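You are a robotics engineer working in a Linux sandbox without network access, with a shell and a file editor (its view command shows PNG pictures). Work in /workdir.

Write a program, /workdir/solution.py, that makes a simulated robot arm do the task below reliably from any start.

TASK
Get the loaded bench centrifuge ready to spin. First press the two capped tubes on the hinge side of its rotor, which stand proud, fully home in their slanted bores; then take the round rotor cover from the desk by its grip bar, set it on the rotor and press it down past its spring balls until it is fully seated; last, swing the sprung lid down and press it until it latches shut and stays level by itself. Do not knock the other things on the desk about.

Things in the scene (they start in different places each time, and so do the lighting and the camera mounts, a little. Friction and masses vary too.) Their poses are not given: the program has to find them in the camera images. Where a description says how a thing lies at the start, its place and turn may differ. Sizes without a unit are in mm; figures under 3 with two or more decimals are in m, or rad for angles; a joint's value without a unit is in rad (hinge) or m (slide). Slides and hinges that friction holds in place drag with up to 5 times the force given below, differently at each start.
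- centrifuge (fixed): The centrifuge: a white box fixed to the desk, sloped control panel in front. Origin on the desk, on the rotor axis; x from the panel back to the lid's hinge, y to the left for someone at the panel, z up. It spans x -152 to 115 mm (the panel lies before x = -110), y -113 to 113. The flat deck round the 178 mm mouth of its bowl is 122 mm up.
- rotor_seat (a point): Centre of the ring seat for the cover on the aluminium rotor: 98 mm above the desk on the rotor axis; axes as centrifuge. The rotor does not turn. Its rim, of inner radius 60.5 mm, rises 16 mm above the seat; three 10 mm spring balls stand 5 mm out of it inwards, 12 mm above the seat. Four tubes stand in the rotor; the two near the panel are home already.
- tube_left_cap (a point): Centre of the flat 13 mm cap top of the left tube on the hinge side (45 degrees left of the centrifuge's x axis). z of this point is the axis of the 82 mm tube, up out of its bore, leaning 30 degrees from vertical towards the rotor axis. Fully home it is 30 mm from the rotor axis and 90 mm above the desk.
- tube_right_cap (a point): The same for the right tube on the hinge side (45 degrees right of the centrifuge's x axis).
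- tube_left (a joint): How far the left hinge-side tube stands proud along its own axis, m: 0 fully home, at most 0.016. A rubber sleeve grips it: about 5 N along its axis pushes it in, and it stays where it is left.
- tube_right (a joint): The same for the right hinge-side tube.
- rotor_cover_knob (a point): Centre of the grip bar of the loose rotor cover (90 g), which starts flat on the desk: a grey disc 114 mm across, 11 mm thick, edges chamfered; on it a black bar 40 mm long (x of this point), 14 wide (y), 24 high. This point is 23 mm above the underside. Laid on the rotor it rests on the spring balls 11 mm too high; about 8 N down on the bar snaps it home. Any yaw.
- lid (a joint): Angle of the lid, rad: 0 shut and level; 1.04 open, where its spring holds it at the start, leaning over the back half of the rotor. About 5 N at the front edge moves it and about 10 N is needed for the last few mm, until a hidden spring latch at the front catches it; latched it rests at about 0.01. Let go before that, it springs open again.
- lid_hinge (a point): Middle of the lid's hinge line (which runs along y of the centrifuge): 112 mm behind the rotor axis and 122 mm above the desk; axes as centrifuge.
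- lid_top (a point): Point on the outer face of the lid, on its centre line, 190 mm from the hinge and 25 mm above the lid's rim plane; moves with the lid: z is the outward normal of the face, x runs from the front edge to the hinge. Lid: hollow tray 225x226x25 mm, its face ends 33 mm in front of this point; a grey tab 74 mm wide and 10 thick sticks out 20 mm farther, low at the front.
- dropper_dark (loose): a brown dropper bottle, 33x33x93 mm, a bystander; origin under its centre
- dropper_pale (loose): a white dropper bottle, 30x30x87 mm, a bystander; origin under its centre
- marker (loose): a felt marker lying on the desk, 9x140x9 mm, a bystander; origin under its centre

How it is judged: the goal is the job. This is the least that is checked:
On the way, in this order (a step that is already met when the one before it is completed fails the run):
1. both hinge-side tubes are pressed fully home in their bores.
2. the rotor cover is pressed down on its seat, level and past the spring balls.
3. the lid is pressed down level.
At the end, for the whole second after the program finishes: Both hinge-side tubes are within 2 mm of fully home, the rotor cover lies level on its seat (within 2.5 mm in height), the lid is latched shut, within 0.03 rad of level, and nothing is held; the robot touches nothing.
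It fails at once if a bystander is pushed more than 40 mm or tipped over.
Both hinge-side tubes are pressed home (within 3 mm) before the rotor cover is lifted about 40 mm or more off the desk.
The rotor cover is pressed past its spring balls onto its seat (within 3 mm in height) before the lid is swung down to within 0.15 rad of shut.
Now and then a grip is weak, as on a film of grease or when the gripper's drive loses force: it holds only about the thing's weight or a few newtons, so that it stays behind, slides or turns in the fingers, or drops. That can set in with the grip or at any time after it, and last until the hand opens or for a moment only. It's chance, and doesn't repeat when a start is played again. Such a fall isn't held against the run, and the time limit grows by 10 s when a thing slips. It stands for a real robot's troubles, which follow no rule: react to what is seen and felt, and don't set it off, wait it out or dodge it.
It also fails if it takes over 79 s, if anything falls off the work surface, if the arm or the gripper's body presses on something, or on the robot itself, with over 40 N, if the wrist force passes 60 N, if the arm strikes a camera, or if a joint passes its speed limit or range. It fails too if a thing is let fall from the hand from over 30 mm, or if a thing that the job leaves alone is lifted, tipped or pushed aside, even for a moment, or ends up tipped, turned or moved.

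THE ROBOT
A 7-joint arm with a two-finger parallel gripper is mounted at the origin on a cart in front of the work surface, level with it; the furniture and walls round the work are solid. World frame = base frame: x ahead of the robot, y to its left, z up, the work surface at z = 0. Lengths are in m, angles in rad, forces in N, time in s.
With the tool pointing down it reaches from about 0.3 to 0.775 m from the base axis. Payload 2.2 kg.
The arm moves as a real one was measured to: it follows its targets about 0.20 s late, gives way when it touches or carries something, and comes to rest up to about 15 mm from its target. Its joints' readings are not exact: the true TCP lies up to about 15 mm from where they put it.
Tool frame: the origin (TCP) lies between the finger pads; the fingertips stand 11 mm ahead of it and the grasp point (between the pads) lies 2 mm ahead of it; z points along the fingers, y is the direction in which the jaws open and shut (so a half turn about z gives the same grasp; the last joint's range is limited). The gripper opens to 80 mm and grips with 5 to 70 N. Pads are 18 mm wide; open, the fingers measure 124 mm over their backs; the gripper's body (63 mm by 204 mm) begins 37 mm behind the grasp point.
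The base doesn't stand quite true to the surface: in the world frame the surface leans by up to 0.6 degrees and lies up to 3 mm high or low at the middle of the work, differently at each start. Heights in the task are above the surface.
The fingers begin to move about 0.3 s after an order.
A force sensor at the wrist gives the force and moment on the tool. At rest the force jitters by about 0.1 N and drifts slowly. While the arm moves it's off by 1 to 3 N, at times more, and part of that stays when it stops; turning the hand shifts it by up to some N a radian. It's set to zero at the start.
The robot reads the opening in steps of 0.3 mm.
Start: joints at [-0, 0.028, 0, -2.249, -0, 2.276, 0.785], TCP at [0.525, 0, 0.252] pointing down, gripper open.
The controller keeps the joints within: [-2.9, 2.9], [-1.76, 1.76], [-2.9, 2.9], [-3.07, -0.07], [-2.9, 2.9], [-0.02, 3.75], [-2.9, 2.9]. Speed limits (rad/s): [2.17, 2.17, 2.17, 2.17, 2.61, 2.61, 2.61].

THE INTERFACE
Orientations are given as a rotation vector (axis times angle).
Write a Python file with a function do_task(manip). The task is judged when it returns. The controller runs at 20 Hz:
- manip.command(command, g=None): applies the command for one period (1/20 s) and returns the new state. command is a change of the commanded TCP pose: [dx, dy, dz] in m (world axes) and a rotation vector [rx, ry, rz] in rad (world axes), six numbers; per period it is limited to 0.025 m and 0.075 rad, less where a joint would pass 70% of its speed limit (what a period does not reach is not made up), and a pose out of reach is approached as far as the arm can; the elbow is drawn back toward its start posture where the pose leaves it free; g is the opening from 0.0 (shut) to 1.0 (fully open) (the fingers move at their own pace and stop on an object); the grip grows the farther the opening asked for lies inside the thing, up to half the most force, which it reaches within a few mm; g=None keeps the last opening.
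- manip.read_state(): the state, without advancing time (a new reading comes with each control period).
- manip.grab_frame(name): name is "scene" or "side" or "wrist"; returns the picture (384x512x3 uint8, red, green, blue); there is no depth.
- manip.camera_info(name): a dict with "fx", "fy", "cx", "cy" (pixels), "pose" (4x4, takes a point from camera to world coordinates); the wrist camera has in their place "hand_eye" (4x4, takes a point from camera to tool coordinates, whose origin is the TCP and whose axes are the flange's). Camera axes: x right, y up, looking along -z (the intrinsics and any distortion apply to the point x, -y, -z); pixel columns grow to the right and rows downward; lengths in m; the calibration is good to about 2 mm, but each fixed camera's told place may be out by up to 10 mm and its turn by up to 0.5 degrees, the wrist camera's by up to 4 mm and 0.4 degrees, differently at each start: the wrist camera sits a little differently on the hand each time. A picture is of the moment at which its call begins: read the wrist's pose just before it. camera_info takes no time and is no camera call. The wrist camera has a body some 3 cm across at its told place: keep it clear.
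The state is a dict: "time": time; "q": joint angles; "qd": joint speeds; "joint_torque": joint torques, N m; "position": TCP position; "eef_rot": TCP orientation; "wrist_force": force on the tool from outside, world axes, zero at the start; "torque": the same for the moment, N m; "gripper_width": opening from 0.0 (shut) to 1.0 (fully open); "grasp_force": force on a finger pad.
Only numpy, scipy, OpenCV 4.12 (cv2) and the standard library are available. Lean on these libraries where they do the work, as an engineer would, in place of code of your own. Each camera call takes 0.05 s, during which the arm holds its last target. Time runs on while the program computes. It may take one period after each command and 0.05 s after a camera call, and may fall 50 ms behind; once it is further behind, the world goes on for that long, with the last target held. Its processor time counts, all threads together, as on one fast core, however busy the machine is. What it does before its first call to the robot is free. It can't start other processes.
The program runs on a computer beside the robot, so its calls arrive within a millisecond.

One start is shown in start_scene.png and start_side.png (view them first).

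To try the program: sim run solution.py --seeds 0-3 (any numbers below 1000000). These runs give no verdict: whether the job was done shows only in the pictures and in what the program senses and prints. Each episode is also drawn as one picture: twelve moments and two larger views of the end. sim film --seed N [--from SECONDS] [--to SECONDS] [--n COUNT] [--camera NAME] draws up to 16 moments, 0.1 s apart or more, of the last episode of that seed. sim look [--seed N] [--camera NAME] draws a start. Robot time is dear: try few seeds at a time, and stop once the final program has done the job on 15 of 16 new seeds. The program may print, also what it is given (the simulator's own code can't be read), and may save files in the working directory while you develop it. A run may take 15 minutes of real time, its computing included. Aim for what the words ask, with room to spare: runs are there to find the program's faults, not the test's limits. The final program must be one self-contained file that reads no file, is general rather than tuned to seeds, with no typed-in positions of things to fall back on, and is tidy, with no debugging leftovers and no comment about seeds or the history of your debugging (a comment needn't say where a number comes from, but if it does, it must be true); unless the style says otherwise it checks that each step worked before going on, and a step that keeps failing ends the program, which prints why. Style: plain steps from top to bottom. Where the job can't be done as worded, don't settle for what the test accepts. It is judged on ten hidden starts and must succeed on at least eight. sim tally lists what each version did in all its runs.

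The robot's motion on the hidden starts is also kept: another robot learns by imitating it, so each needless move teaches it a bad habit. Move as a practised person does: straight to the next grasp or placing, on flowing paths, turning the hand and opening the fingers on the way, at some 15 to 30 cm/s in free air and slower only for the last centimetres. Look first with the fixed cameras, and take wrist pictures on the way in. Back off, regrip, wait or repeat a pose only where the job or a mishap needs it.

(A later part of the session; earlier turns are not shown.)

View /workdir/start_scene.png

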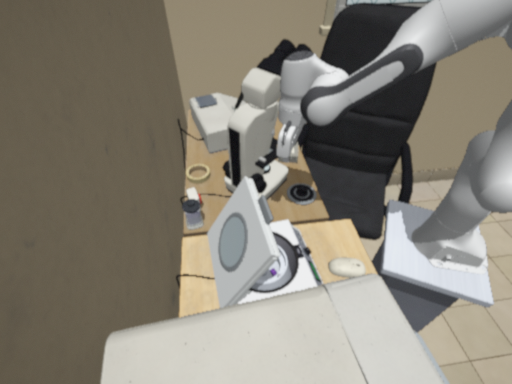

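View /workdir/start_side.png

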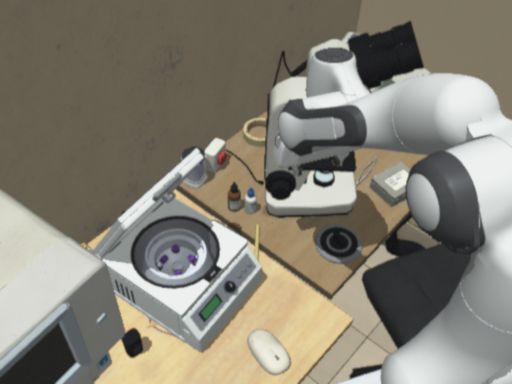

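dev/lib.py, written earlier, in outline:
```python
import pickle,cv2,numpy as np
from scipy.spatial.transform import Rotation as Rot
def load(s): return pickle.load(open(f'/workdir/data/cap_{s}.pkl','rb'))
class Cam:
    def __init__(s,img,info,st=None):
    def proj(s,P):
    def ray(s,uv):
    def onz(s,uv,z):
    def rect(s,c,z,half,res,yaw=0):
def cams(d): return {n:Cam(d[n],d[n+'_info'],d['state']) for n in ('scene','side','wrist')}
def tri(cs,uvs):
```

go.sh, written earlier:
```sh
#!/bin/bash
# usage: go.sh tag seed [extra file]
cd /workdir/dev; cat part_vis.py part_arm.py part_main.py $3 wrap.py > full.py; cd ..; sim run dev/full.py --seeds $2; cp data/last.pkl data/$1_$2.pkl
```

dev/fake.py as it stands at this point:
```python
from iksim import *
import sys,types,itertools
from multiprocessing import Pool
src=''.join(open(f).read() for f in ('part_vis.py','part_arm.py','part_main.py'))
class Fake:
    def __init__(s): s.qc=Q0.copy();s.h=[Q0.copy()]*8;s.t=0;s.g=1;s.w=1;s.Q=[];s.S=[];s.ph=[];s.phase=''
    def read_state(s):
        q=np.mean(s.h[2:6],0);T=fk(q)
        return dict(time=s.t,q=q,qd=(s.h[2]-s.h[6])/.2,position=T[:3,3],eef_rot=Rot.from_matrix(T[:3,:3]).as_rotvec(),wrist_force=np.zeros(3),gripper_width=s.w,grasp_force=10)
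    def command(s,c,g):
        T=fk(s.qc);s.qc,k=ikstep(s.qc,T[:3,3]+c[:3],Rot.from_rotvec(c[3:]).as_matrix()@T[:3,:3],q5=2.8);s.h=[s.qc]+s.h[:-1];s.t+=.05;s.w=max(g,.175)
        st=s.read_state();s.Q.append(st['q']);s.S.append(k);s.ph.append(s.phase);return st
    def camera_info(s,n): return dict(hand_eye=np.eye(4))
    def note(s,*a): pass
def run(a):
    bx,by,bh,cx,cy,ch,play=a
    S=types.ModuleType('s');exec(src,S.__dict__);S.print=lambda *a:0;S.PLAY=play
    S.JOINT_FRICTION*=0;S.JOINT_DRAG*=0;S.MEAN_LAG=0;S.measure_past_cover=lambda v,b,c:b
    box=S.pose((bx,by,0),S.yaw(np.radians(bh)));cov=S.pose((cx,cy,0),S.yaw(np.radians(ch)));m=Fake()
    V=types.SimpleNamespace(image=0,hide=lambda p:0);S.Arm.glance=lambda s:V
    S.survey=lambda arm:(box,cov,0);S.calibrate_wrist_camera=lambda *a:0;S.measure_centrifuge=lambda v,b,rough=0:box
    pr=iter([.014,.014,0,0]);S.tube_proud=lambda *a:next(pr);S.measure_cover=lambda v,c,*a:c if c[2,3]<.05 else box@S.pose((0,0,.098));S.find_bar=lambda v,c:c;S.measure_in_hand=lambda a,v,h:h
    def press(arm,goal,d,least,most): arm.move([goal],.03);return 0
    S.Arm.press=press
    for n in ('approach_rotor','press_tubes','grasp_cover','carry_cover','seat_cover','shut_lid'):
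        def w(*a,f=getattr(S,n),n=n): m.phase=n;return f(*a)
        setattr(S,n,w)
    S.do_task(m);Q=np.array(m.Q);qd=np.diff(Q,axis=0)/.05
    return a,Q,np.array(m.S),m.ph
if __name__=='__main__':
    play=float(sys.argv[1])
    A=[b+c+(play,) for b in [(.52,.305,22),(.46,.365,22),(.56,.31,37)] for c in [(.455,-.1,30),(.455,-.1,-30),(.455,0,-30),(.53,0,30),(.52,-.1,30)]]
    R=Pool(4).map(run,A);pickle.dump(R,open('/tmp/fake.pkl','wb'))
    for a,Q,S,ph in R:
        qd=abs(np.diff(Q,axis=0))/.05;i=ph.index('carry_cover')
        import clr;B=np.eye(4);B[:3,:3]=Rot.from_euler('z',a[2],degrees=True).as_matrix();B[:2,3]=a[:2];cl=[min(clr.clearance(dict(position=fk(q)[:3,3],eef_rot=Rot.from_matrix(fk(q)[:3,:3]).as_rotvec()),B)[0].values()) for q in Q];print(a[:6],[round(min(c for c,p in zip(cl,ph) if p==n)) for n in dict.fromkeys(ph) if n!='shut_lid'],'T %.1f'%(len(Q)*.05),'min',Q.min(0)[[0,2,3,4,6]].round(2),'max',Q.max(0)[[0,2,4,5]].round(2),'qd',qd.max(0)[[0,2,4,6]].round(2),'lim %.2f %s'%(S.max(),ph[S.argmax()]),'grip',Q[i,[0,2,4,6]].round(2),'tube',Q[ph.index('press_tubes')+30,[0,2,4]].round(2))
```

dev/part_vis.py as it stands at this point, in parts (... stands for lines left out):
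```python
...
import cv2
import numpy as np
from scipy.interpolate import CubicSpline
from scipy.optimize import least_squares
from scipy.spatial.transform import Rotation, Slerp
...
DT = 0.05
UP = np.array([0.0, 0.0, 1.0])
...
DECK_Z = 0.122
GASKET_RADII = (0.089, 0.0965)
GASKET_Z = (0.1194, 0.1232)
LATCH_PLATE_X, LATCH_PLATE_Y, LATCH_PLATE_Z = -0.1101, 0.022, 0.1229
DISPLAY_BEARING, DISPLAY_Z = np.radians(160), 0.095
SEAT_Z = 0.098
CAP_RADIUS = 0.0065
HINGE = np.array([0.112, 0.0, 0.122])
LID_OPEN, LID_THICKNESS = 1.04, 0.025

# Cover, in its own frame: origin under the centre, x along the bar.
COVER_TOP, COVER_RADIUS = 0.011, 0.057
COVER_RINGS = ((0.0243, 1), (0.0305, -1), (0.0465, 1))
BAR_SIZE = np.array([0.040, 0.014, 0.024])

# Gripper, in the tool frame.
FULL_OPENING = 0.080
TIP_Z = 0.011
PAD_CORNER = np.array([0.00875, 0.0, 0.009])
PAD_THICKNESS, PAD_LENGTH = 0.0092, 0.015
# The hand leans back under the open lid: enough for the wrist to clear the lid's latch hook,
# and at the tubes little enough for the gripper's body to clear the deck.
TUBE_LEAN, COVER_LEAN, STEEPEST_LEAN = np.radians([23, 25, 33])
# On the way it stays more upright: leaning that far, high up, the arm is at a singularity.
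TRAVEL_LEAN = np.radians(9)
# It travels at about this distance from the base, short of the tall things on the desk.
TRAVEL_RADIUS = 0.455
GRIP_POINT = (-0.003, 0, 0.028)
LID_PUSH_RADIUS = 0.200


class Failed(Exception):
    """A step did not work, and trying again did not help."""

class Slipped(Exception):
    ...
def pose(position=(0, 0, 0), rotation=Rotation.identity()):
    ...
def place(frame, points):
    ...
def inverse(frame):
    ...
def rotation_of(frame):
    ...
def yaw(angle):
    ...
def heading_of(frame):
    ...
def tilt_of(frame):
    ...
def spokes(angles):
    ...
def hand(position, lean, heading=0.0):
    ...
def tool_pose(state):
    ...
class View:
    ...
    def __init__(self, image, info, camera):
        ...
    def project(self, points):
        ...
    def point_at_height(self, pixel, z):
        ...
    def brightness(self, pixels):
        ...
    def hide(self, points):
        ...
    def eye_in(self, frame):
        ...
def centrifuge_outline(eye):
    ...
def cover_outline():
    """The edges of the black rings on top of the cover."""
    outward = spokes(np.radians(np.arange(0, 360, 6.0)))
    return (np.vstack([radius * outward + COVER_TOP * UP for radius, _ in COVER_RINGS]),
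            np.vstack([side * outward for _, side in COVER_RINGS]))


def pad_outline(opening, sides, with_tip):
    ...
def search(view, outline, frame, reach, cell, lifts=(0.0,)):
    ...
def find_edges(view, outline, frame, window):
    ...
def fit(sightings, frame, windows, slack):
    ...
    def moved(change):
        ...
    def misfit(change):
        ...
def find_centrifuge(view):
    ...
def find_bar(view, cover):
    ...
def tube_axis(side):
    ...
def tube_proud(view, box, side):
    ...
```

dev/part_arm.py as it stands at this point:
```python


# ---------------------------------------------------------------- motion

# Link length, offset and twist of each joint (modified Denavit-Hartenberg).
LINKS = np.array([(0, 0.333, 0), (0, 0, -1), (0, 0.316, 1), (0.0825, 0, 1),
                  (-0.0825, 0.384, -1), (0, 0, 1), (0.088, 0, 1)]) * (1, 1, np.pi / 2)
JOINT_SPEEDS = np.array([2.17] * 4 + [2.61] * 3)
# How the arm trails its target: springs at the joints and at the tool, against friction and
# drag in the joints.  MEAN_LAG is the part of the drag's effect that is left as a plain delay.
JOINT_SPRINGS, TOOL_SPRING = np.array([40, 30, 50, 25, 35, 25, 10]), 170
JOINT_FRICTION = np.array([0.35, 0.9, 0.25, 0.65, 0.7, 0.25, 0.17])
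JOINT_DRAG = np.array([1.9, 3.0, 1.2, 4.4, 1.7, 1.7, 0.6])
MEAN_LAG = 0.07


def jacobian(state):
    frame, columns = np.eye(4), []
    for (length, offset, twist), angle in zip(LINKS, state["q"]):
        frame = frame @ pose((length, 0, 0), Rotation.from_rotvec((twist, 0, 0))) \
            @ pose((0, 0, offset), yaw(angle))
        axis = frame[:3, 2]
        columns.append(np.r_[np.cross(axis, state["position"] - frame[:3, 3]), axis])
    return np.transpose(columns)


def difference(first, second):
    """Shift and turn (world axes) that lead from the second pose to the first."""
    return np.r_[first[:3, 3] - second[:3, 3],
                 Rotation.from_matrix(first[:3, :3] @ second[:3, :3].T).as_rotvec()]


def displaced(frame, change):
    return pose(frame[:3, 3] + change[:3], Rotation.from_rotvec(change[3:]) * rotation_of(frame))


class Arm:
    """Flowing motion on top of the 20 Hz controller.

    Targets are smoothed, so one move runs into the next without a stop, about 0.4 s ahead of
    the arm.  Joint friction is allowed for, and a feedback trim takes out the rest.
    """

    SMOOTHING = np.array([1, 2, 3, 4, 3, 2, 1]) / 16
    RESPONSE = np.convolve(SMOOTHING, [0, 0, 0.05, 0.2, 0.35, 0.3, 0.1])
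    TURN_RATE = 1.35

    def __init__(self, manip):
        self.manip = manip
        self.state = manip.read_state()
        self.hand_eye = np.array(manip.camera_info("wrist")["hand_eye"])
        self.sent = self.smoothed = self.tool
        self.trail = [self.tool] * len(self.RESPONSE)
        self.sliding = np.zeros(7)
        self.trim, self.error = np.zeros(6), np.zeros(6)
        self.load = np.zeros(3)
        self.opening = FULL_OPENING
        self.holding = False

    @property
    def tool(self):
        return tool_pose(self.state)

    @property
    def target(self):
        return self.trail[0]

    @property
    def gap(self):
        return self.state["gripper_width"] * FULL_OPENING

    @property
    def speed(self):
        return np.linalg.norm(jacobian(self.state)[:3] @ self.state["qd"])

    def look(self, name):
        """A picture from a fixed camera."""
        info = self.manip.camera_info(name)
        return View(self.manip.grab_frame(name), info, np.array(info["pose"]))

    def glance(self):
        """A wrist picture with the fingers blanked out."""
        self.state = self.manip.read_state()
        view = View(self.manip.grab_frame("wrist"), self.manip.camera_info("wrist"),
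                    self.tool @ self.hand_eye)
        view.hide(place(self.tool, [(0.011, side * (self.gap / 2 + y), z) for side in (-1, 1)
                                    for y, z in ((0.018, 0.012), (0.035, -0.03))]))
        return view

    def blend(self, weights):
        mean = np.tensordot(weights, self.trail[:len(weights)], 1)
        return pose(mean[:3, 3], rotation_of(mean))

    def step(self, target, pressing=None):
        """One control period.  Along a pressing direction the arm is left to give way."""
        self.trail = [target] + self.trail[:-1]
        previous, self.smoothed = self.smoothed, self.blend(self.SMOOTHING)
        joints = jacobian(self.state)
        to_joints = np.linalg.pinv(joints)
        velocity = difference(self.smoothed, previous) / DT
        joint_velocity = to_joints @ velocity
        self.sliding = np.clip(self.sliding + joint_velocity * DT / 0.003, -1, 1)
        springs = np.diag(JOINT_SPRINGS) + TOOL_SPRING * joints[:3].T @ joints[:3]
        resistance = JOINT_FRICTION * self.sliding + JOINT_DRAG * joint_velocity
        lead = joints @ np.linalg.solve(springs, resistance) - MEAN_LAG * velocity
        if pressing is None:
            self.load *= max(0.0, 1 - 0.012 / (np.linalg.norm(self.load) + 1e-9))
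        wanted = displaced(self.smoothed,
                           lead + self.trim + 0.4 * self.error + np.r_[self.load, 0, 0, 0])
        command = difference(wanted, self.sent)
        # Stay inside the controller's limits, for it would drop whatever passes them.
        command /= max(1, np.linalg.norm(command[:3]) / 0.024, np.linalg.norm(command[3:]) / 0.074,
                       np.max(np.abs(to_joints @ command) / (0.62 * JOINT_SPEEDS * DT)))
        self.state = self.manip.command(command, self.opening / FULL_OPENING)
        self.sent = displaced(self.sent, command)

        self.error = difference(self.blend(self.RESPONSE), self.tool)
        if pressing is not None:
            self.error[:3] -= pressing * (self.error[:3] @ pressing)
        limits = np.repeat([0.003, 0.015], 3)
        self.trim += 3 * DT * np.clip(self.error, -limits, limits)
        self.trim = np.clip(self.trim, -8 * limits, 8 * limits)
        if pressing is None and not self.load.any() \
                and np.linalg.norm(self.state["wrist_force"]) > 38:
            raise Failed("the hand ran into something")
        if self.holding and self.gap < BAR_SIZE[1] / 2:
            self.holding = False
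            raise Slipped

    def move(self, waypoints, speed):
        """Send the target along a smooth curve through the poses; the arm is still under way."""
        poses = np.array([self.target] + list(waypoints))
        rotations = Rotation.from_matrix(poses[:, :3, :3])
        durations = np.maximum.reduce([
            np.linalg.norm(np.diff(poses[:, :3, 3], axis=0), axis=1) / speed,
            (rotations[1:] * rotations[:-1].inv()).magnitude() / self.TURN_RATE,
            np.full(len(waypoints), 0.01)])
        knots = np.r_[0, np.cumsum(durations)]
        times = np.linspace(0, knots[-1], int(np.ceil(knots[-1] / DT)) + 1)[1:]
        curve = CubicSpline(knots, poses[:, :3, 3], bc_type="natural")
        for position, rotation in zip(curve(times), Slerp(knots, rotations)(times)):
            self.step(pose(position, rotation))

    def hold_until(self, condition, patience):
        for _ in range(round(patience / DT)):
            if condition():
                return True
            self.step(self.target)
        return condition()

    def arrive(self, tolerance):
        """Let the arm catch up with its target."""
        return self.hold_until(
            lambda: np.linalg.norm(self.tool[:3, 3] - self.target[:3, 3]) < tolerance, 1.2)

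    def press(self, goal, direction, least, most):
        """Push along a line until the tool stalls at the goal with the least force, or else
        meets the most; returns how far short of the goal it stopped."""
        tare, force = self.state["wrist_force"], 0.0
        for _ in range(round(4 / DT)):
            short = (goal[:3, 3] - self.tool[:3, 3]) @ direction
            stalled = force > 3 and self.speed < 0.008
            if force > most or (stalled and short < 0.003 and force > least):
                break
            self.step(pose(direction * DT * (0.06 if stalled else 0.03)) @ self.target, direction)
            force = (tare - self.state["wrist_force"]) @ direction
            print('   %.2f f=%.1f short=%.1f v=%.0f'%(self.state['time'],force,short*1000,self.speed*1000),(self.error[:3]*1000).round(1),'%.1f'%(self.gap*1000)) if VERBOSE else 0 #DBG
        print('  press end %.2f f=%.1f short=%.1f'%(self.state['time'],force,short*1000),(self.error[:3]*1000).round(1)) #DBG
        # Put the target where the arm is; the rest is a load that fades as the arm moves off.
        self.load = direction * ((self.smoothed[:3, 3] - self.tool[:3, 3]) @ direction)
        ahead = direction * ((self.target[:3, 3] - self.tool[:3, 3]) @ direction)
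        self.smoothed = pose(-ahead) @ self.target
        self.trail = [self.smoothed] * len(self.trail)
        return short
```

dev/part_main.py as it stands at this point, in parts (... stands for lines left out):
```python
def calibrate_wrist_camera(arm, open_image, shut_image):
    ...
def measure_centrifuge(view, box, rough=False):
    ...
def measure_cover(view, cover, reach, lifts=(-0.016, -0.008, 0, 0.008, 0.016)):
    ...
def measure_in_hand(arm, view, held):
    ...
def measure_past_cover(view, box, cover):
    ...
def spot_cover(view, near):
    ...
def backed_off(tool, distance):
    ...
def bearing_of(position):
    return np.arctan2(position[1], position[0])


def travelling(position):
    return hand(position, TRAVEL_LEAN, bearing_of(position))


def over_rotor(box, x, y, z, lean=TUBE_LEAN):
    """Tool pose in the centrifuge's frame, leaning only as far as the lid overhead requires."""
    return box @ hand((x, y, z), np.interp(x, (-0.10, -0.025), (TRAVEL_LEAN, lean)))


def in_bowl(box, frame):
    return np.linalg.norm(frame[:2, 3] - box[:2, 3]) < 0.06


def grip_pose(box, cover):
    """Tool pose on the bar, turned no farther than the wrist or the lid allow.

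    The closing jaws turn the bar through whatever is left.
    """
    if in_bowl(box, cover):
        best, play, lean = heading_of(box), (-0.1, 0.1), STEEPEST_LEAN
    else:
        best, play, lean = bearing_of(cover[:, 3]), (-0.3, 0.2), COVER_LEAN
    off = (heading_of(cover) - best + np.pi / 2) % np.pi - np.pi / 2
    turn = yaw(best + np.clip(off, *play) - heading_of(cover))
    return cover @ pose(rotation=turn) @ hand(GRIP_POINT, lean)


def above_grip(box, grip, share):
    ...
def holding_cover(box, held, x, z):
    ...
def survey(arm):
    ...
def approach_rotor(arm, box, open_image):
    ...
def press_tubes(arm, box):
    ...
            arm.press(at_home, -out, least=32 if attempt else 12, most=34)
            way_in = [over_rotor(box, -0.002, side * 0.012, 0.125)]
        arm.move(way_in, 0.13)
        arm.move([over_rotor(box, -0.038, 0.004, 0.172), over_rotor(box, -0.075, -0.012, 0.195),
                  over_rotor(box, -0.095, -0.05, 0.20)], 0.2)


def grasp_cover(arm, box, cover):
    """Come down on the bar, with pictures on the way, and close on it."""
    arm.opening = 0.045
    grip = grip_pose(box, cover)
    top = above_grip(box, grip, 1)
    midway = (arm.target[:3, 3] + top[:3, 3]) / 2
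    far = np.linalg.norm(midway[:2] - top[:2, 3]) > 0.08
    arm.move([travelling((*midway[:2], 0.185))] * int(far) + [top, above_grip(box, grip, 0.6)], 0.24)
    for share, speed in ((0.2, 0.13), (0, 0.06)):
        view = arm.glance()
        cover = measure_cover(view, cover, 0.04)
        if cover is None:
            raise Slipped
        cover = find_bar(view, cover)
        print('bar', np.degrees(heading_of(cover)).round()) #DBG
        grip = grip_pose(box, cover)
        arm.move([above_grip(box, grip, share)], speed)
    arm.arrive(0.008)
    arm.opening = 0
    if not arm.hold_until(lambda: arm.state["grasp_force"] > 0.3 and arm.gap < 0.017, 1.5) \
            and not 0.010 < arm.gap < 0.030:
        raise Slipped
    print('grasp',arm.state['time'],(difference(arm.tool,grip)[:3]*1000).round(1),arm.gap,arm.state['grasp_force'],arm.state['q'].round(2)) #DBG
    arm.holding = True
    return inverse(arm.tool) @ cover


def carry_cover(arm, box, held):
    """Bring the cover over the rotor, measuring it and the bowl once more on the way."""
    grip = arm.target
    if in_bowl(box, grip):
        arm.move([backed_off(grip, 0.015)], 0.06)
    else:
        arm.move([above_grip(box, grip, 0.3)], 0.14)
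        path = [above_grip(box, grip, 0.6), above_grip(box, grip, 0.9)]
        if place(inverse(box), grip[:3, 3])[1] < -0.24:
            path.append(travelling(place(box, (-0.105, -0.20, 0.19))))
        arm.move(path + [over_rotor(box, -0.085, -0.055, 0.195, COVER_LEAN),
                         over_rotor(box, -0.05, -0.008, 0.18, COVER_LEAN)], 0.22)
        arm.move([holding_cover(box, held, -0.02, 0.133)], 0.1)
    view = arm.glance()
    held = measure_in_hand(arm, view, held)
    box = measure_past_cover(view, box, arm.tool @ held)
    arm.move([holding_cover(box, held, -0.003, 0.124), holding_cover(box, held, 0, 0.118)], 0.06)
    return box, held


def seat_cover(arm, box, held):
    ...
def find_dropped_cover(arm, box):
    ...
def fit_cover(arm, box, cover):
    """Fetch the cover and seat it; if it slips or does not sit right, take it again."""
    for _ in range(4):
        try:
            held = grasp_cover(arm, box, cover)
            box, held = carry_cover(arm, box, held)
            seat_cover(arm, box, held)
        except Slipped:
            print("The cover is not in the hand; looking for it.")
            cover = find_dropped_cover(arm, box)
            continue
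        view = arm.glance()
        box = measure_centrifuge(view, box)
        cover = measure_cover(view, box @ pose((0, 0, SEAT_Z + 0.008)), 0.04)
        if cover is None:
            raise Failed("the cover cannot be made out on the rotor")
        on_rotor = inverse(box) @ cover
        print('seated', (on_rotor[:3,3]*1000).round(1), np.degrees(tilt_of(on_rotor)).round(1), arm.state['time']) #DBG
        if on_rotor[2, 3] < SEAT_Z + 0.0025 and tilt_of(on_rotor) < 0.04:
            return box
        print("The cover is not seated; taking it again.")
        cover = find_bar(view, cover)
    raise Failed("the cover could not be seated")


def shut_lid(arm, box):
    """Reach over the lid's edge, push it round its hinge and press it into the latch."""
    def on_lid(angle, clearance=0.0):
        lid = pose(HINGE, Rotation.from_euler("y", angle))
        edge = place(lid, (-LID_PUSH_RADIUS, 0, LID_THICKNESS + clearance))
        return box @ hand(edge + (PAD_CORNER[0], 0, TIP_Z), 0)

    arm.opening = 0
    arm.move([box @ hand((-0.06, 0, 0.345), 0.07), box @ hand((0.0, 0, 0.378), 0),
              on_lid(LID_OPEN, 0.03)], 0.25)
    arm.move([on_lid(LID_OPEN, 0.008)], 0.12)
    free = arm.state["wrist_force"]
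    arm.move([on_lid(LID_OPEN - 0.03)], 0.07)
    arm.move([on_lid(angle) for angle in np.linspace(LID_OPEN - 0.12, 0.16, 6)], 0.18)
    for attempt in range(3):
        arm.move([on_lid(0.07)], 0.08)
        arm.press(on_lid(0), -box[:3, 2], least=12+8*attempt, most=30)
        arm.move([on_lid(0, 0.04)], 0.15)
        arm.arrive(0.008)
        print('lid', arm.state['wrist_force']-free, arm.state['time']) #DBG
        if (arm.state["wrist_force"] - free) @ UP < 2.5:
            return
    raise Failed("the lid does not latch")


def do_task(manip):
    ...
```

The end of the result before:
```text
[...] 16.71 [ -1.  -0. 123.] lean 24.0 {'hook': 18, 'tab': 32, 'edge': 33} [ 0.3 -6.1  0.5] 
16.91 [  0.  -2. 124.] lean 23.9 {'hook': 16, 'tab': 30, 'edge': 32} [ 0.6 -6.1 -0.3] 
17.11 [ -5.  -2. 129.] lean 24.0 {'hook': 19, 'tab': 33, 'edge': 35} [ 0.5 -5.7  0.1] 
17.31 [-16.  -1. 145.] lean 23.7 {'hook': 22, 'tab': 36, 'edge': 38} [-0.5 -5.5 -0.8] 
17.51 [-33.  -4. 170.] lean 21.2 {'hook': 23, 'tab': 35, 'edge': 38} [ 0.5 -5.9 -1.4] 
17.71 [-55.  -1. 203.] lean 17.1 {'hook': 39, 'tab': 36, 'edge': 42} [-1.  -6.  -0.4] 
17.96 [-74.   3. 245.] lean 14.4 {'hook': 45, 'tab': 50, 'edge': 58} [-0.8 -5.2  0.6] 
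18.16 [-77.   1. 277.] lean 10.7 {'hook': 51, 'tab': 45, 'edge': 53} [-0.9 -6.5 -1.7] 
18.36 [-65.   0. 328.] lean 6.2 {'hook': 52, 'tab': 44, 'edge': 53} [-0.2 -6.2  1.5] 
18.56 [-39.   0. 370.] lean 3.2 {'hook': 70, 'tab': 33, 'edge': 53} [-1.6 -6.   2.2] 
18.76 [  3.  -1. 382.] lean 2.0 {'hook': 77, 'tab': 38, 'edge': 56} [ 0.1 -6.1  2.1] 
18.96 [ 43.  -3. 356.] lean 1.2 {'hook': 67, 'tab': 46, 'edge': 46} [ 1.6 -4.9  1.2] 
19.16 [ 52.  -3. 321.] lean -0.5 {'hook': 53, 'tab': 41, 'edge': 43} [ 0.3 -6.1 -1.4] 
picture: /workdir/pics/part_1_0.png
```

```bash
cd /workdir/dev; cat > g2.py <<'E'
import part_vis as S
from lib import *
from scipy.optimize import least_squares
D=pickle.load(open('../data/c_0.pkl','rb'));box=dict(D['notes'])['box'];W=[p for p in D['pics'] if p['name']=='wrist']
def view(p): return S.View(p['img'],p['info'],S.tool_pose(p['state'])@S.pose((.00234,-.00144,.00276))@p['info']['hand_eye'])
v=view(W[-2]);v.hide(S.place(S.tool_pose(W[-2]['state']),[(0.011,s*(.02+y),z) for s in(-1,1) for y,z in((.018,.012),(.035,-.03))]))
b,n=S.fit([(v,S.centrifuge_outline(v.eye_in(box)))],box,(10,4,2,2),[.01]*3+[.03]*3)
C,n=S.fit([(v,S.cover_outline())],b@S.pose((0,0,.098)),(8,4,2),[.01]*3+[.1,.1,1e-6])
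P,uv,ac=S.find_edges(v,S.cover_outline(),C,2);r=np.hypot(P[:,0],P[:,1]);k=np.digitize(r,[.027,.04])
def res(x):
    Q=P.copy();Q[:,:2]*=(x[2:5][k]/r)[:,None];Q[:,2]=x[5];return np.r_[((v.project(S.place(b@S.pose((x[0],x[1],.098)),Q))-uv)*ac).sum(1)]
o=least_squares(res,[0,0,.0243,.0305,.0465,.011],loss='soft_l1',f_scale=.3,x_scale=.001);print(o.x*1000,np.median(abs(o.fun)))
o=least_squares(lambda x:res(np.r_[x,.0112]),[0,0,.0243,.0305,.0465],loss='soft_l1',f_scale=.3,x_scale=.001);print(o.x*1000,np.median(abs(o.fun)))
save('z1',cv2.resize((255*(np.hstack([W[-3]['img'],W[-2]['img']])/255)**.6).astype(np.uint8),None,fx=1.9,fy=1.9,interpolation=cv2.INTER_CUBIC))
E
python3 g2.py
```

View /workdir/pics/z1.png

```text
[ 43.6831   7.3892  31.3177  38.828   59.7291 -31.138 ] 0.26250048285958594
[ 0.2698  0.0864 24.3208 30.1532 46.3846] 0.2625005270332924
```

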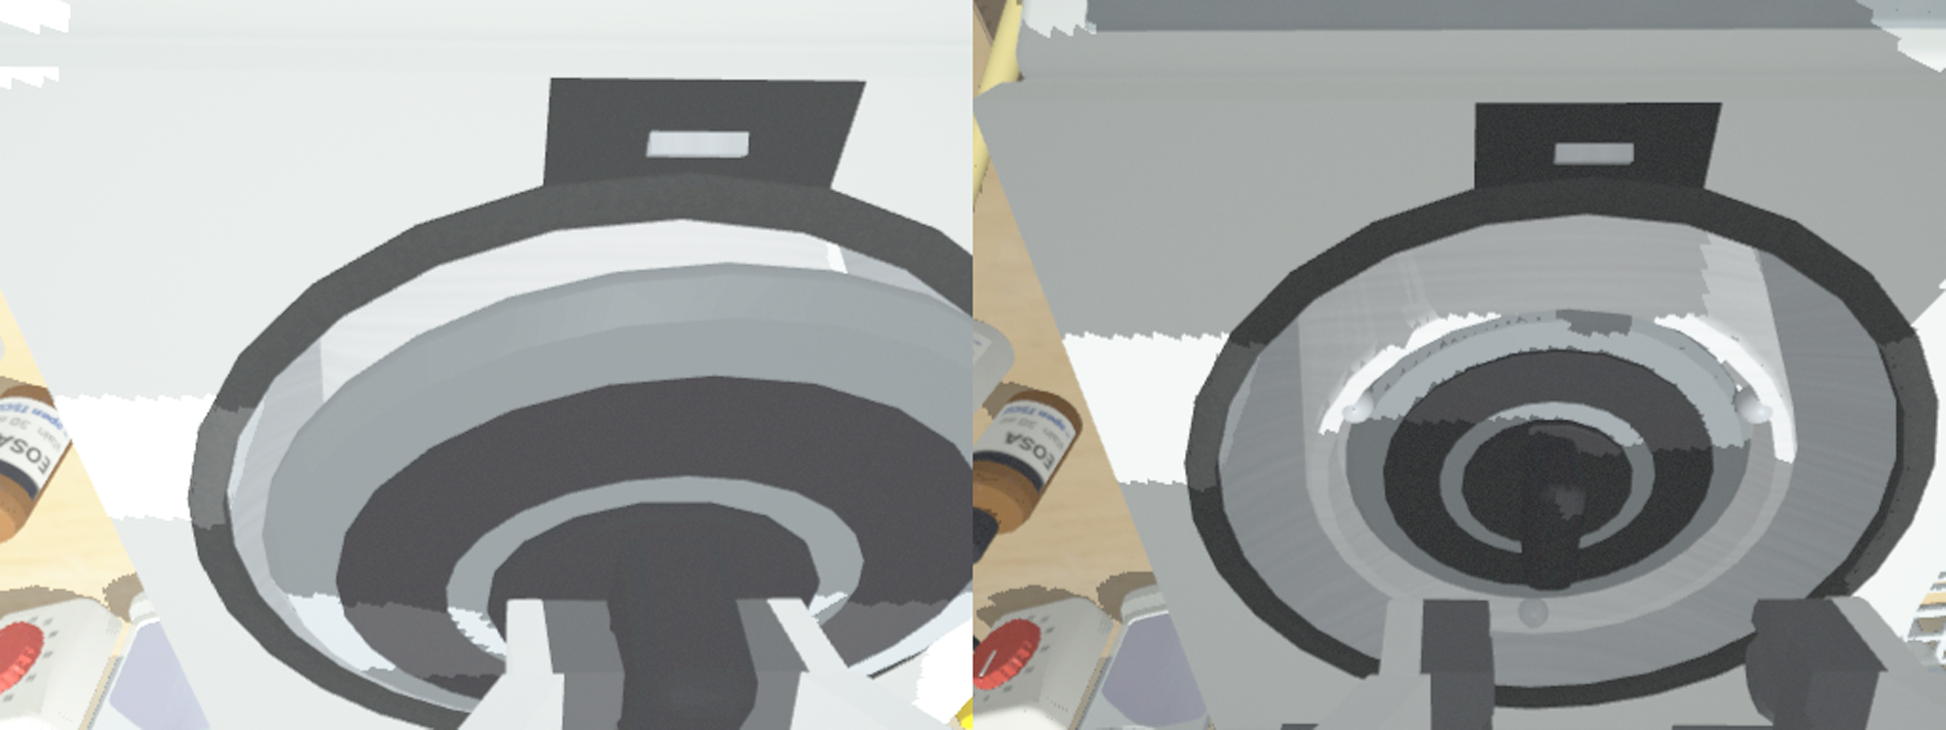

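```bash
cd /workdir/dev; cat >> g2.py <<'E'
def res2(x):
    Q=P.copy();Q[:,:2]*=(x[2:5][k]/r)[:,None];Q[:,2]=np.r_[x[5:7],.0112][k];return ((v.project(S.place(b@S.pose((x[0],x[1],.098)),Q))-uv)*ac).sum(1)
o=least_squares(res2,[0,0,.0243,.0305,.0465,.011,.011],loss='soft_l1',f_scale=.3,x_scale=.001);print(o.x*1000,np.median(abs(o.fun)))
E
python3 g2.py | tail -1
```

```text
[-0.3127 -0.0113 24.332  30.0358 46.2945 12.1687 11.859 ] 0.21863872456674954
```

```bash
cd /workdir/dev; python3 - <<'E'
s=open('part_vis.py').read()
s=s.replace("COVER_RINGS = ((0.0243, 1), (0.0305, -1), (0.0465, 1))","# Edges of its black rings: radius, height, and whether the bright side is outwards.\nCOVER_RINGS = ((0.0243, 0.0121, 1), (0.0300, 0.0118, -1), (0.0463, 0.0112, 1))")
s=s.replace("radius * outward + COVER_TOP * UP for radius, _ in COVER_RINGS","radius * outward + z * UP for radius, z, _ in COVER_RINGS").replace("for _, side in COVER_RINGS","for _, _, side in COVER_RINGS")
s=s.replace("GRIP_POINT = (-0.003, 0, 0.028)","GRIP_POINT = (-0.0035, 0, 0.030)")
open('part_vis.py','w').write(s)
s=open('part_arm.py').read()
s=s.replace('''        tare, force = self.state["wrist_force"], 0.0
''','''        tare, force = self.steady_force(9), 0.0
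''').replace('''            self.step(pose(direction * DT * (0.06 if stalled else 0.03)) @ self.target, direction)
''','''            self.load = direction * max(force, 0) * LOAD_ALLOWANCE
            self.step(pose(direction * PRESS_SPEED * DT) @ self.target, direction)
''').replace("self.load = direction * ((self.smoothed","self.load += direction * ((self.smoothed")
s=s.replace('''MEAN_LAG = 0.07
''','''MEAN_LAG = 0.07
# A press leads by part of what the arm gives way (m/N), so that its force builds up briskly.
PRESS_SPEED, LOAD_ALLOWANCE = 0.03, 0.0009
''').replace('''        self.holding = False

''','''        self.holding = False
        self.forces = [self.state["wrist_force"]]

''',1).replace('''        self.sent = displaced(self.sent, command)
''','''        self.sent = displaced(self.sent, command)
        self.forces.append(self.state["wrist_force"])
''').replace('''    def look(self''','''    def steady_force(self, periods):
        return np.median(self.forces[-periods:], 0)

    def look(self''')
open('part_arm.py','w').write(s)
s=open('part_main.py').read()
s=s.replace('free = arm.state["wrist_force"]','free = arm.steady_force(20)').replace('''on_lid(0, 0.04)], 0.15)
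        arm.arrive(0.008)''','''on_lid(0, 0.03)], 0.15)
        arm.arrive(0.004)''').replace('''(arm.state["wrist_force"] - free) @ UP < 2.5''','''(arm.steady_force(3) - free) @ UP < 2''').replace("arm.state['wrist_force']-free","arm.steady_force(3)-free").replace("VERBOSE=1","VERBOSE=0")
open('part_main.py','w').write(s)
E
./go.sh d 1; ./go.sh d 10;  python3 plot.py ../data/d_10.pkl
```

View /workdir/pics/plot.png

```text
seed 1: ran (23.75 s, 0.1 s of it while the program computed)
  peaks (forces smoothed over 0.04 s; joint_speed as a share of its limit): {'wrist_N': 28.14, 'joint_speed': 0.51}
  printed:
    spot 0.5748312473297119
    cover [525.4 -17.4   2.8] [21.    0.21 -1.  ] 171
    he [1.8 2.7 2.1] 48
    box [475.9 340.6   7.8] [35.17 -1.63 -0.15] 75 eye [-205.  -27.  264.]
    box [472.7 341.9   6.3] [35.32 -1.09  0.2 ] 116 eye [-141.  -21.  235.]
    proud {-1: 10.8, 1: 10.2} 3.9
      press end 5.55 f=21.3 short=0.4 [ 0.9 -1.5  0.7]
      press end 7.40 f=23.1 short=0.5 [-0.5  1.1  0.6]
    box [473.  341.5   6.3] [35.29 -1.1   0.13] 114 eye [-144.  -22.  238.]
    proud {-1: -0.1, 1: 0.5} 8.4
    cover [529.6 -17.4   3.8] [18.03 -1.6  -0.8 ] 153
    bar 18.0
    cover [528.3 -17.1   4.6] [18.03 -1.69 -0.68] 144
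    bar -36.0
    grasp 11.7 [ 1.2 -4.1 -0.7] 0.014572919254658385 1.158173141302541 [ 0.22  0.58 -0.11 -2.46  0.46  3.5  -2.33]
    cover [424.6 290.8 160.6] [20.57  5.43 -1.63] 87
      tcp in cover [ 6.1  1.6 27.8] lean 25.5 gap 13.6
    past [-0.1 -0.3  0.1] 26 eye [-152.  -36.  233.]
      press end 16.40 f=18.6 short=-0.9 [ 0.1 -2.3 -0. ]
    box [473.6 341.8   6.4] [35.27 -1.16  0.15] 103 eye [-150.  -22.  257.]
    cover [472.1 340.4 104. ] [35.27 -1.74  0.2 ] 156
    seated [-0.1  0.  97.6] 0.6 17.8
      press end 21.35 f=12.4 short=-0.5 [3.7 1.3 0.1]
    lid [ 0.5033  0.258  -0.1622] 22.35
seed 1 drawn, picture: /workdir/pics/film_18_1.png
1 run
seed 10: ran (23.4 s, 0.1 s of it while the program computed)
  peaks (forces smoothed over 0.04 s; joint_speed as a share of its limit): {'wrist_N': 25.6, 'joint_speed': 0.64}
  printed:
    spot 0.4353795051574707
    cover [505.3 -98.5   0.7] [18.   -0.04 -1.18] 160
    he [ 2.8  2.4 -0.4] 48
    box [562.  289.7   9. ] [23.76 -1.75  0.  ] 79 eye [-197.  -11.  265.]
    box [559.  291.4   7.8] [23.84 -1.17  0.3 ] 115 eye [-140.  -20.  234.]
    proud {-1: 9.0, 1: 11.4} 3.75
      press end 5.30 f=19.6 short=0.5 [ 0.7 -1.4  0.6]
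      press end 7.15 f=21.6 short=0.6 [0.1 0.6 0.3]
    box [559.7 290.7   7.9] [23.78 -1.2   0.19] 115 eye [-146.  -22.  240.]
    proud {-1: 0.0, 1: -0.7} 8.15
    cover [510.5 -99.9   4.4] [24.02 -1.01 -0.78] 161
    bar 21.0
    cover [509.9 -99.4   4.8] [21.02 -1.34 -0.88] 153
    bar 21.0
    grasp 11.55 [ 1.4  0.9 -1.5] 0.014572919254658385 2.5276128851328394 [-0.47  0.57  0.23 -2.52 -0.03  3.52 -2.64]
    cover [507.4 254.2 160.6] [45.23  4.9   1.9 ] 83
      tcp in cover [-0.  -0.1 28.3] lean 25.2 gap 13.6
    past [-0.1  0.1  0.2] 41 eye [-154.  -34.  235.]
      press end 16.30 f=15.7 short=-0.7 [-0.1 -2.3 -0. ]
    box [560.2 290.8   8. ] [23.78 -1.23  0.22] 107 eye [-152.  -21.  260.]
    cover [558.8 290.  105.3] [23.78 -1.72  0.36] 156
    seated [ 0.5  0.1 97.3] 0.5 17.65
      press end 21.10 f=14.5 short=-0.8 [2.9 1.8 0.1]
    lid [ 0.1974 -0.0584  0.2094] 22.0
seed 10 drawn, picture: /workdir/pics/film_19_10.png
1 run
```

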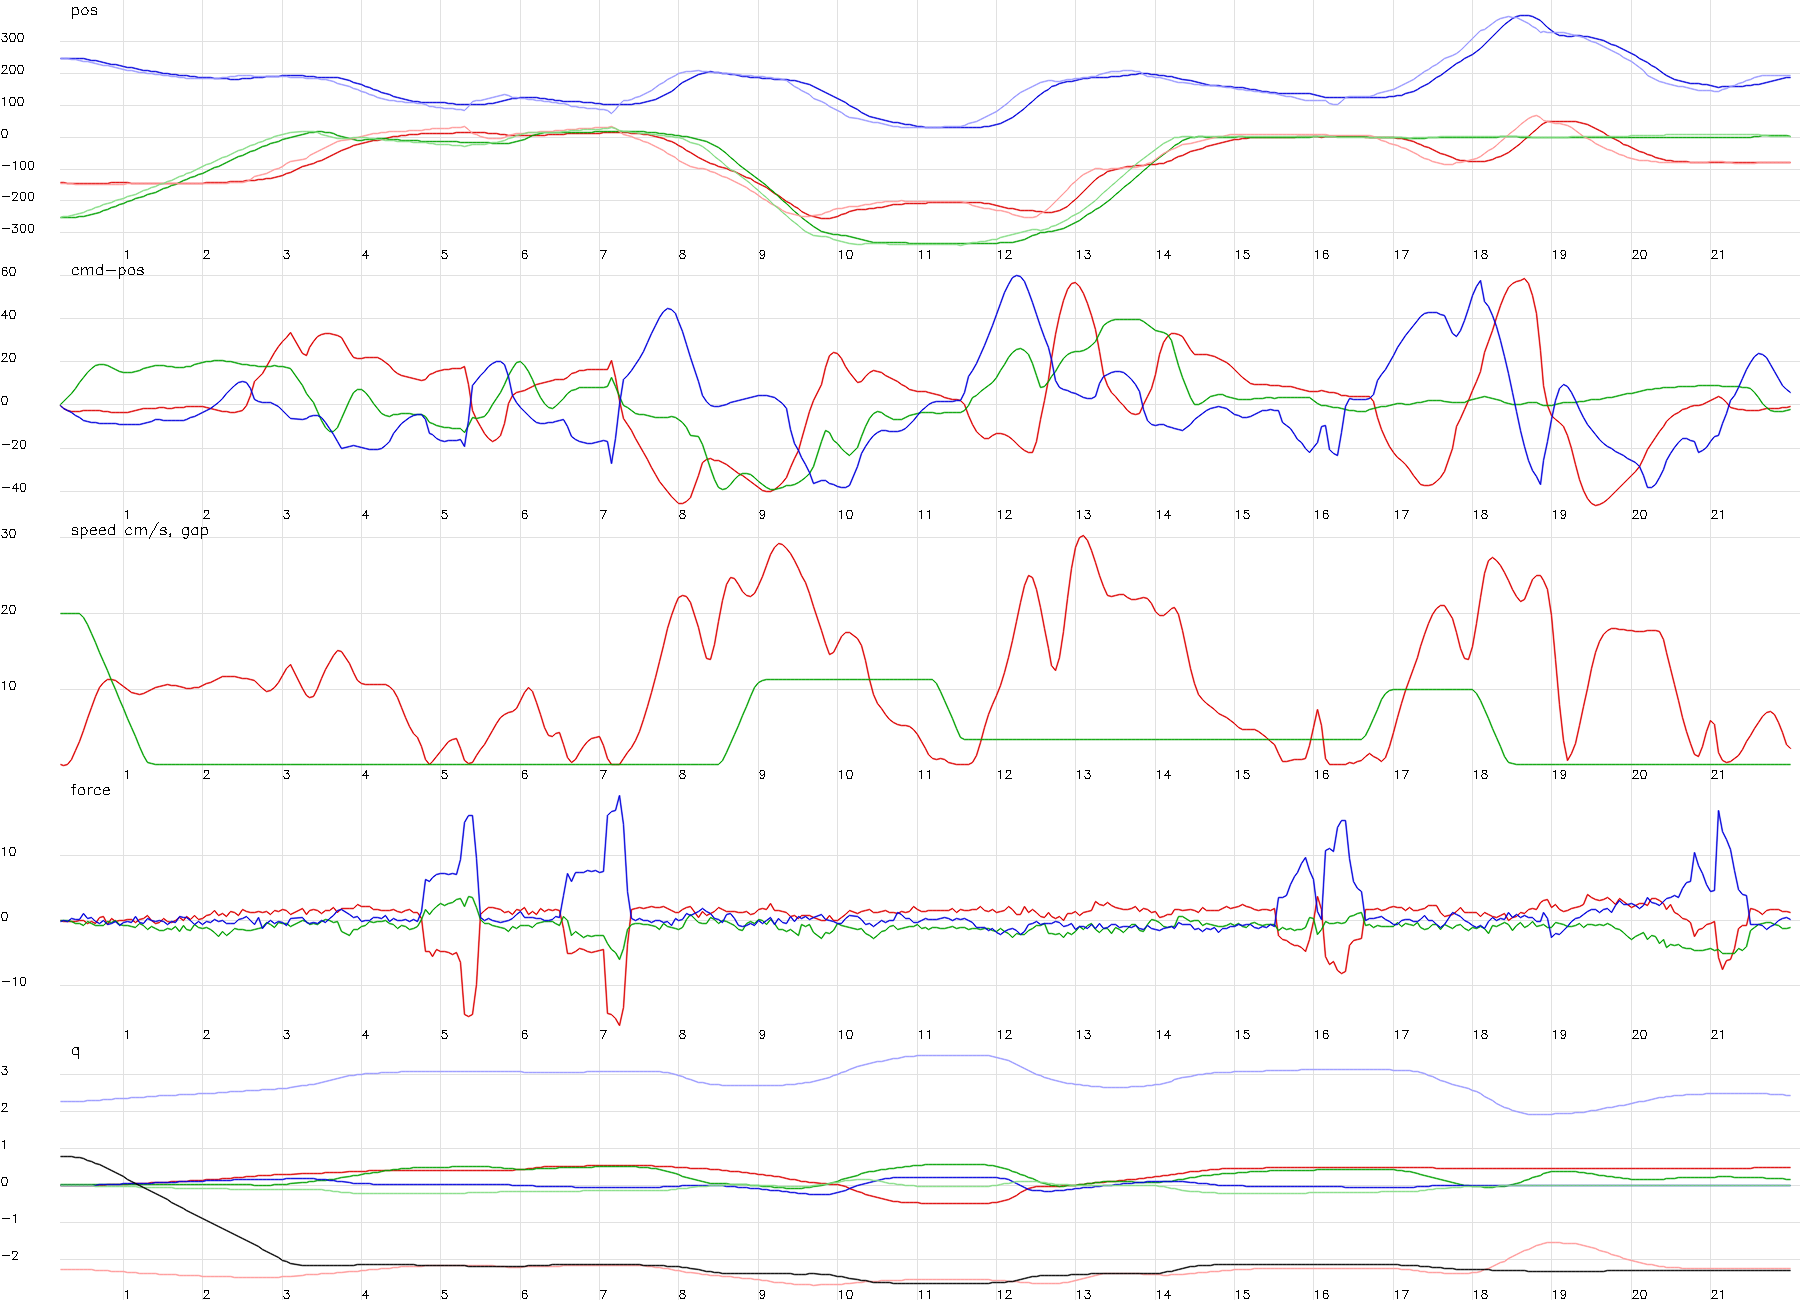

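```bash
cd /workdir/dev; python3 - <<'E'
s=open('part_main.py').read()
a=s.index("def grasp_cover");b=s.index("    arm.arrive(0.008)\n    arm.opening = 0")
s=s[:a]+'''def grasp_cover(arm, box, cover):
    """Come down on the bar, with two pictures on the way, and close on it."""
    def seen_again(view):
        update = measure_cover(view, cover, 0.04)
        if update is None:
            raise Slipped
        return update

    arm.opening = 0.045
    grip = grip_pose(box, cover)
    top = above_grip(box, grip, 1)
    arm.move(crossing(arm.target, top) + [top, above_grip(box, grip, 0.6)], 0.24)
    view = arm.glance()
    cover = find_bar(view, seen_again(view))
    print('bar', np.degrees(heading_of(cover)).round()) #DBG
    arm.move([above_grip(box, grip_pose(box, cover), 0.2)], 0.13)
    cover = seen_again(arm.glance())
    grip = grip_pose(box, cover)
    arm.move([grip], 0.06)
'''+s[b:]
s=s.replace('''        path = [above_grip(box, grip, 0.6), above_grip(box, grip, 0.9)]
        if place(inverse(box), grip[:3, 3])[1] < -0.24:
            path.append(travelling(place(box, (-0.105, -0.20, 0.19))))
        arm.move(path + [over_rotor(box, -0.085, -0.055, 0.195, COVER_LEAN),
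                         over_rotor(box, -0.05, -0.008, 0.18, COVER_LEAN)], 0.22)
''','''        top, front = above_grip(box, grip, 0.9), over_rotor(box, -0.085, -0.055, 0.195, COVER_LEAN)
        arm.move([above_grip(box, grip, 0.6), top] + crossing(top, front)
                 + [front, over_rotor(box, -0.05, -0.008, 0.18, COVER_LEAN)], 0.22)
''')
s=s.replace('''def over_rotor(''','''def crossing(start, end):
    """The waypoint, if one is needed, that keeps a long way high enough for the deck."""
    x, y, _ = (start[:3, 3] + end[:3, 3]) / 2
    far = np.linalg.norm(start[:2, 3] - end[:2, 3]) > 0.14
    return [travelling((x, y, 0.19))] if far else []


def over_rotor(''')
s=s.replace('''    turn = yaw(best + np.clip(off, *play) - heading_of(cover))
    return cover @ pose(rotation=turn) @ hand(GRIP_POINT, lean)''','''    turn = yaw(best + np.clip(off, *play) - heading_of(cover))
    slide = 0.008 * abs(off - np.clip(off, *play))
    return cover @ pose(rotation=turn) @ hand(np.subtract(GRIP_POINT, (slide, 0, 0)), lean)''').replace("The closing jaws turn the bar through whatever is left.","The closing jaws turn the bar through whatever is left, and slide it towards the camera.")
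s=s.replace('''        if cover is None:
            raise Failed("the cover cannot be made out on the rotor")
        on_rotor''','''        if cover is None:
            print("The cover is not on the rotor; looking for it.")
            cover = find_dropped_cover(arm, box)
            continue
        on_rotor''').replace("0.0013","0.0015")
open('part_main.py','w').write(s)
E
mk(){ cat > $1 <<E

_st={'n':0}
def _hook(r,g):
    box=dict(r.notes).get('box')
    if box is None or _st['n']>=$3: return g
    s=r.log[-1][2];p=place(inverse(box),s['position'])
    if _st['n'] or (g==0 and 0.15<s['gripper_width']<0.2 and ($2)):
        if not _st['n']: print('HOOK',s['time'],p)
        _st['n']+=1;return $4
    return g
E
}
mk hA.py "True" 12 0.19; mk hB.py "p[2]>0.06" 3 0.3; mk hC.py "p[1]>-0.16" 3 0.3; mk hD.py "p[1]>-0.04" 3 0.3; mk hE.py "p[1]>-0.24 and p[2]>0.12" 3 0.3;  mk hF.py "p[0]>-0.04 and p[1]>-0.03" 3 0.3
./go.sh sA 2 hA.py | grep -v '^    box\|^    he'; ./go.sh sD 6 hD.py| grep -v '^    box\|^    he'
```

```text
seed 2: ran (31.11 s, 0.11 s of it while the program computed)
  peaks (forces smoothed over 0.04 s; joint_speed as a share of its limit): {'wrist_N': 34.3, 'joint_speed': 0.69}
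  printed:
    spot 0.6492547988891602
    cover [459.9 -70.7  -1.1] [ 3.   -0.95 -0.6 ] 171
    proud {-1: 12.5, 1: 11.4} 3.7083
      press end 5.36 f=22.9 short=0.9 [0.5 0.  0.3]
      press end 7.26 f=26.9 short=0.7 [ 0.7 -0.   0.2]
    proud {-1: -0.2, 1: 0.1} 8.2583
    cover [466.5 -67.2  -1.8] [ 3.01 -2.21  0.11] 169
    bar 3.0
    cover [465.4 -67.3   0.2] [ 3.01 -1.9   0.22] 169
    HOOK 11.8083 [-0.1827 -0.3742  0.0327]
    grasp 11.8583 [ 4.   2.3 -2.5] 0.01364273291925466 34.95551884174347 [-0.52  0.57  0.31 -2.65 -0.02  3.64 -2.69]
    The cover is not in the hand; looking for it.
    cover [468.2 -70.2  -1.2] [-0.01 -2.26  0.48] 171
    cover [468.1 -69.6  -1.1] [-0.01 -1.92  0.43] 169
    bar -0.0
    cover [466.6 -69.5   0.1] [-0.01 -1.9   0.34] 169
    grasp 15.9083 [ 4.3 -0.  -2.8] 0.01364273291925466 34.60347783013276 [-0.39  0.55  0.19 -2.64 -0.05  3.64 -2.56]
    The cover is not in the hand; looking for it.
    cover [461.8 -72.1  -0.4] [-0.01 -1.97  0.57] 169
    cover [462.1 -71.4  -1.1] [-3.01 -1.91  0.69] 170
    bar -3.0
    cover [460.5 -71.2  -0.2] [-3.01 -1.91  0.45] 171
    grasp 19.4583 [ 4.5 -0.4 -2.5] 0.014572919254658385 0.9273978928104043 [-0.34  0.55  0.15 -2.66 -0.03  3.66 -2.51]
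    cover [436.2 319.9 159. ] [23.6   4.04  1.18] 74
      tcp in cover [ 2.6 -0.2 25.5] lean 25.1 gap 13.6
    past [ 1.2  0.6 -0.9] 52 eye [-148.  -31.  229.]
      press end 24.01 f=14.7 short=-0.0 [ 0.4 -1.4 -0. ]
    cover [486.  349.3 104.1] [22.96 -2.24  1.11] 156
    seated [ 0.   0.3 97.5] 0.5 25.4083
      press end 28.91 f=16.3 short=-1.4 [3.  0.7 0.1]
    lid [ 0.1951  0.2269 -0.2134] 29.7083
seed 2 drawn, picture: /workdir/pics/film_20_2.png
1 run
seed 6: ran (26.8 s, 0.1 s of it while the program computed)
  peaks (forces smoothed over 0.04 s; joint_speed as a share of its limit): {'wrist_N': 31.87, 'joint_speed': 0.66}
  printed:
    spot 0.637856125831604
    cover [511.3 -45.    7.2] [ 6.   -0.33 -0.54] 178
    proud {-1: 11.8, 1: 14.3} 3.7
      press end 5.25 f=19.5 short=0.3 [ 0.8 -0.4  0.5]
      press end 7.20 f=24.8 short=0.5 [0.4 0.9 0.6]
    proud {-1: -0.0, 1: 0.3} 8.2
    cover [514.3 -41.5   5.4] [-27.    -1.62   0.65] 168
    bar -24.0
    cover [513.3 -41.5   6.5] [-24.    -1.65   0.62] 152
    grasp 11.6 [ 1.1 -1.4 -1.1] 0.01364273291925466 34.63576376438141 [ 0.19  0.56 -0.14 -2.51  0.36  3.51 -2.24]
    HOOK 14.1 [-0.067  -0.0353  0.1873]
    cover [430.4 309.4 160.4] [26.29  5.18  0.24] 72
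      tcp in cover [-0.4 -0.2 27.5] lean 25.0 gap 13.6
    past [-0.2 -0.2 -0. ] 49 eye [-146.  -36.  229.]
    The cover is not in the hand; looking for it.
    cover [484.8 358.2  83.5] [-0.43  9.53 -5.13] 67
    cover [459.2 345.5 115. ] [-13.19  16.51  -2.29] 163
    bar 15.0
    cover [458.2 345.8 114.5] [14.93 15.78  5.65] 161
    grasp 17.6 [ 1.2 -0.1 -0.7] 0.01364273291925466 34.49011266231537 [ 0.45  0.3   0.17 -2.35 -0.08  2.98 -1.99]
    cover [458.2 345.7 115.3] [14.97 15.89  6.94] 78
      tcp in cover [-2.8 -0.4 29.3] lean 33.0 gap 13.6
    past [-1.1 -0.1 -0.5] 13 eye [-105.  -14.  185.]
      press end 19.70 f=15.1 short=0.2 [-1.3 -0.9 -0. ]
    cover [476.7 345.1 106.4] [27.07 -1.87  0.65] 154
    seated [ 0.4  0.1 97.4] 0.6 21.05
      press end 24.55 f=14.3 short=-0.7 [3.2 0.1 0. ]
    lid [ 0.4129 -0.1892 -0.342 ] 25.4
seed 6 drawn, picture: /workdir/pics/film_21_6.png
1 run
```

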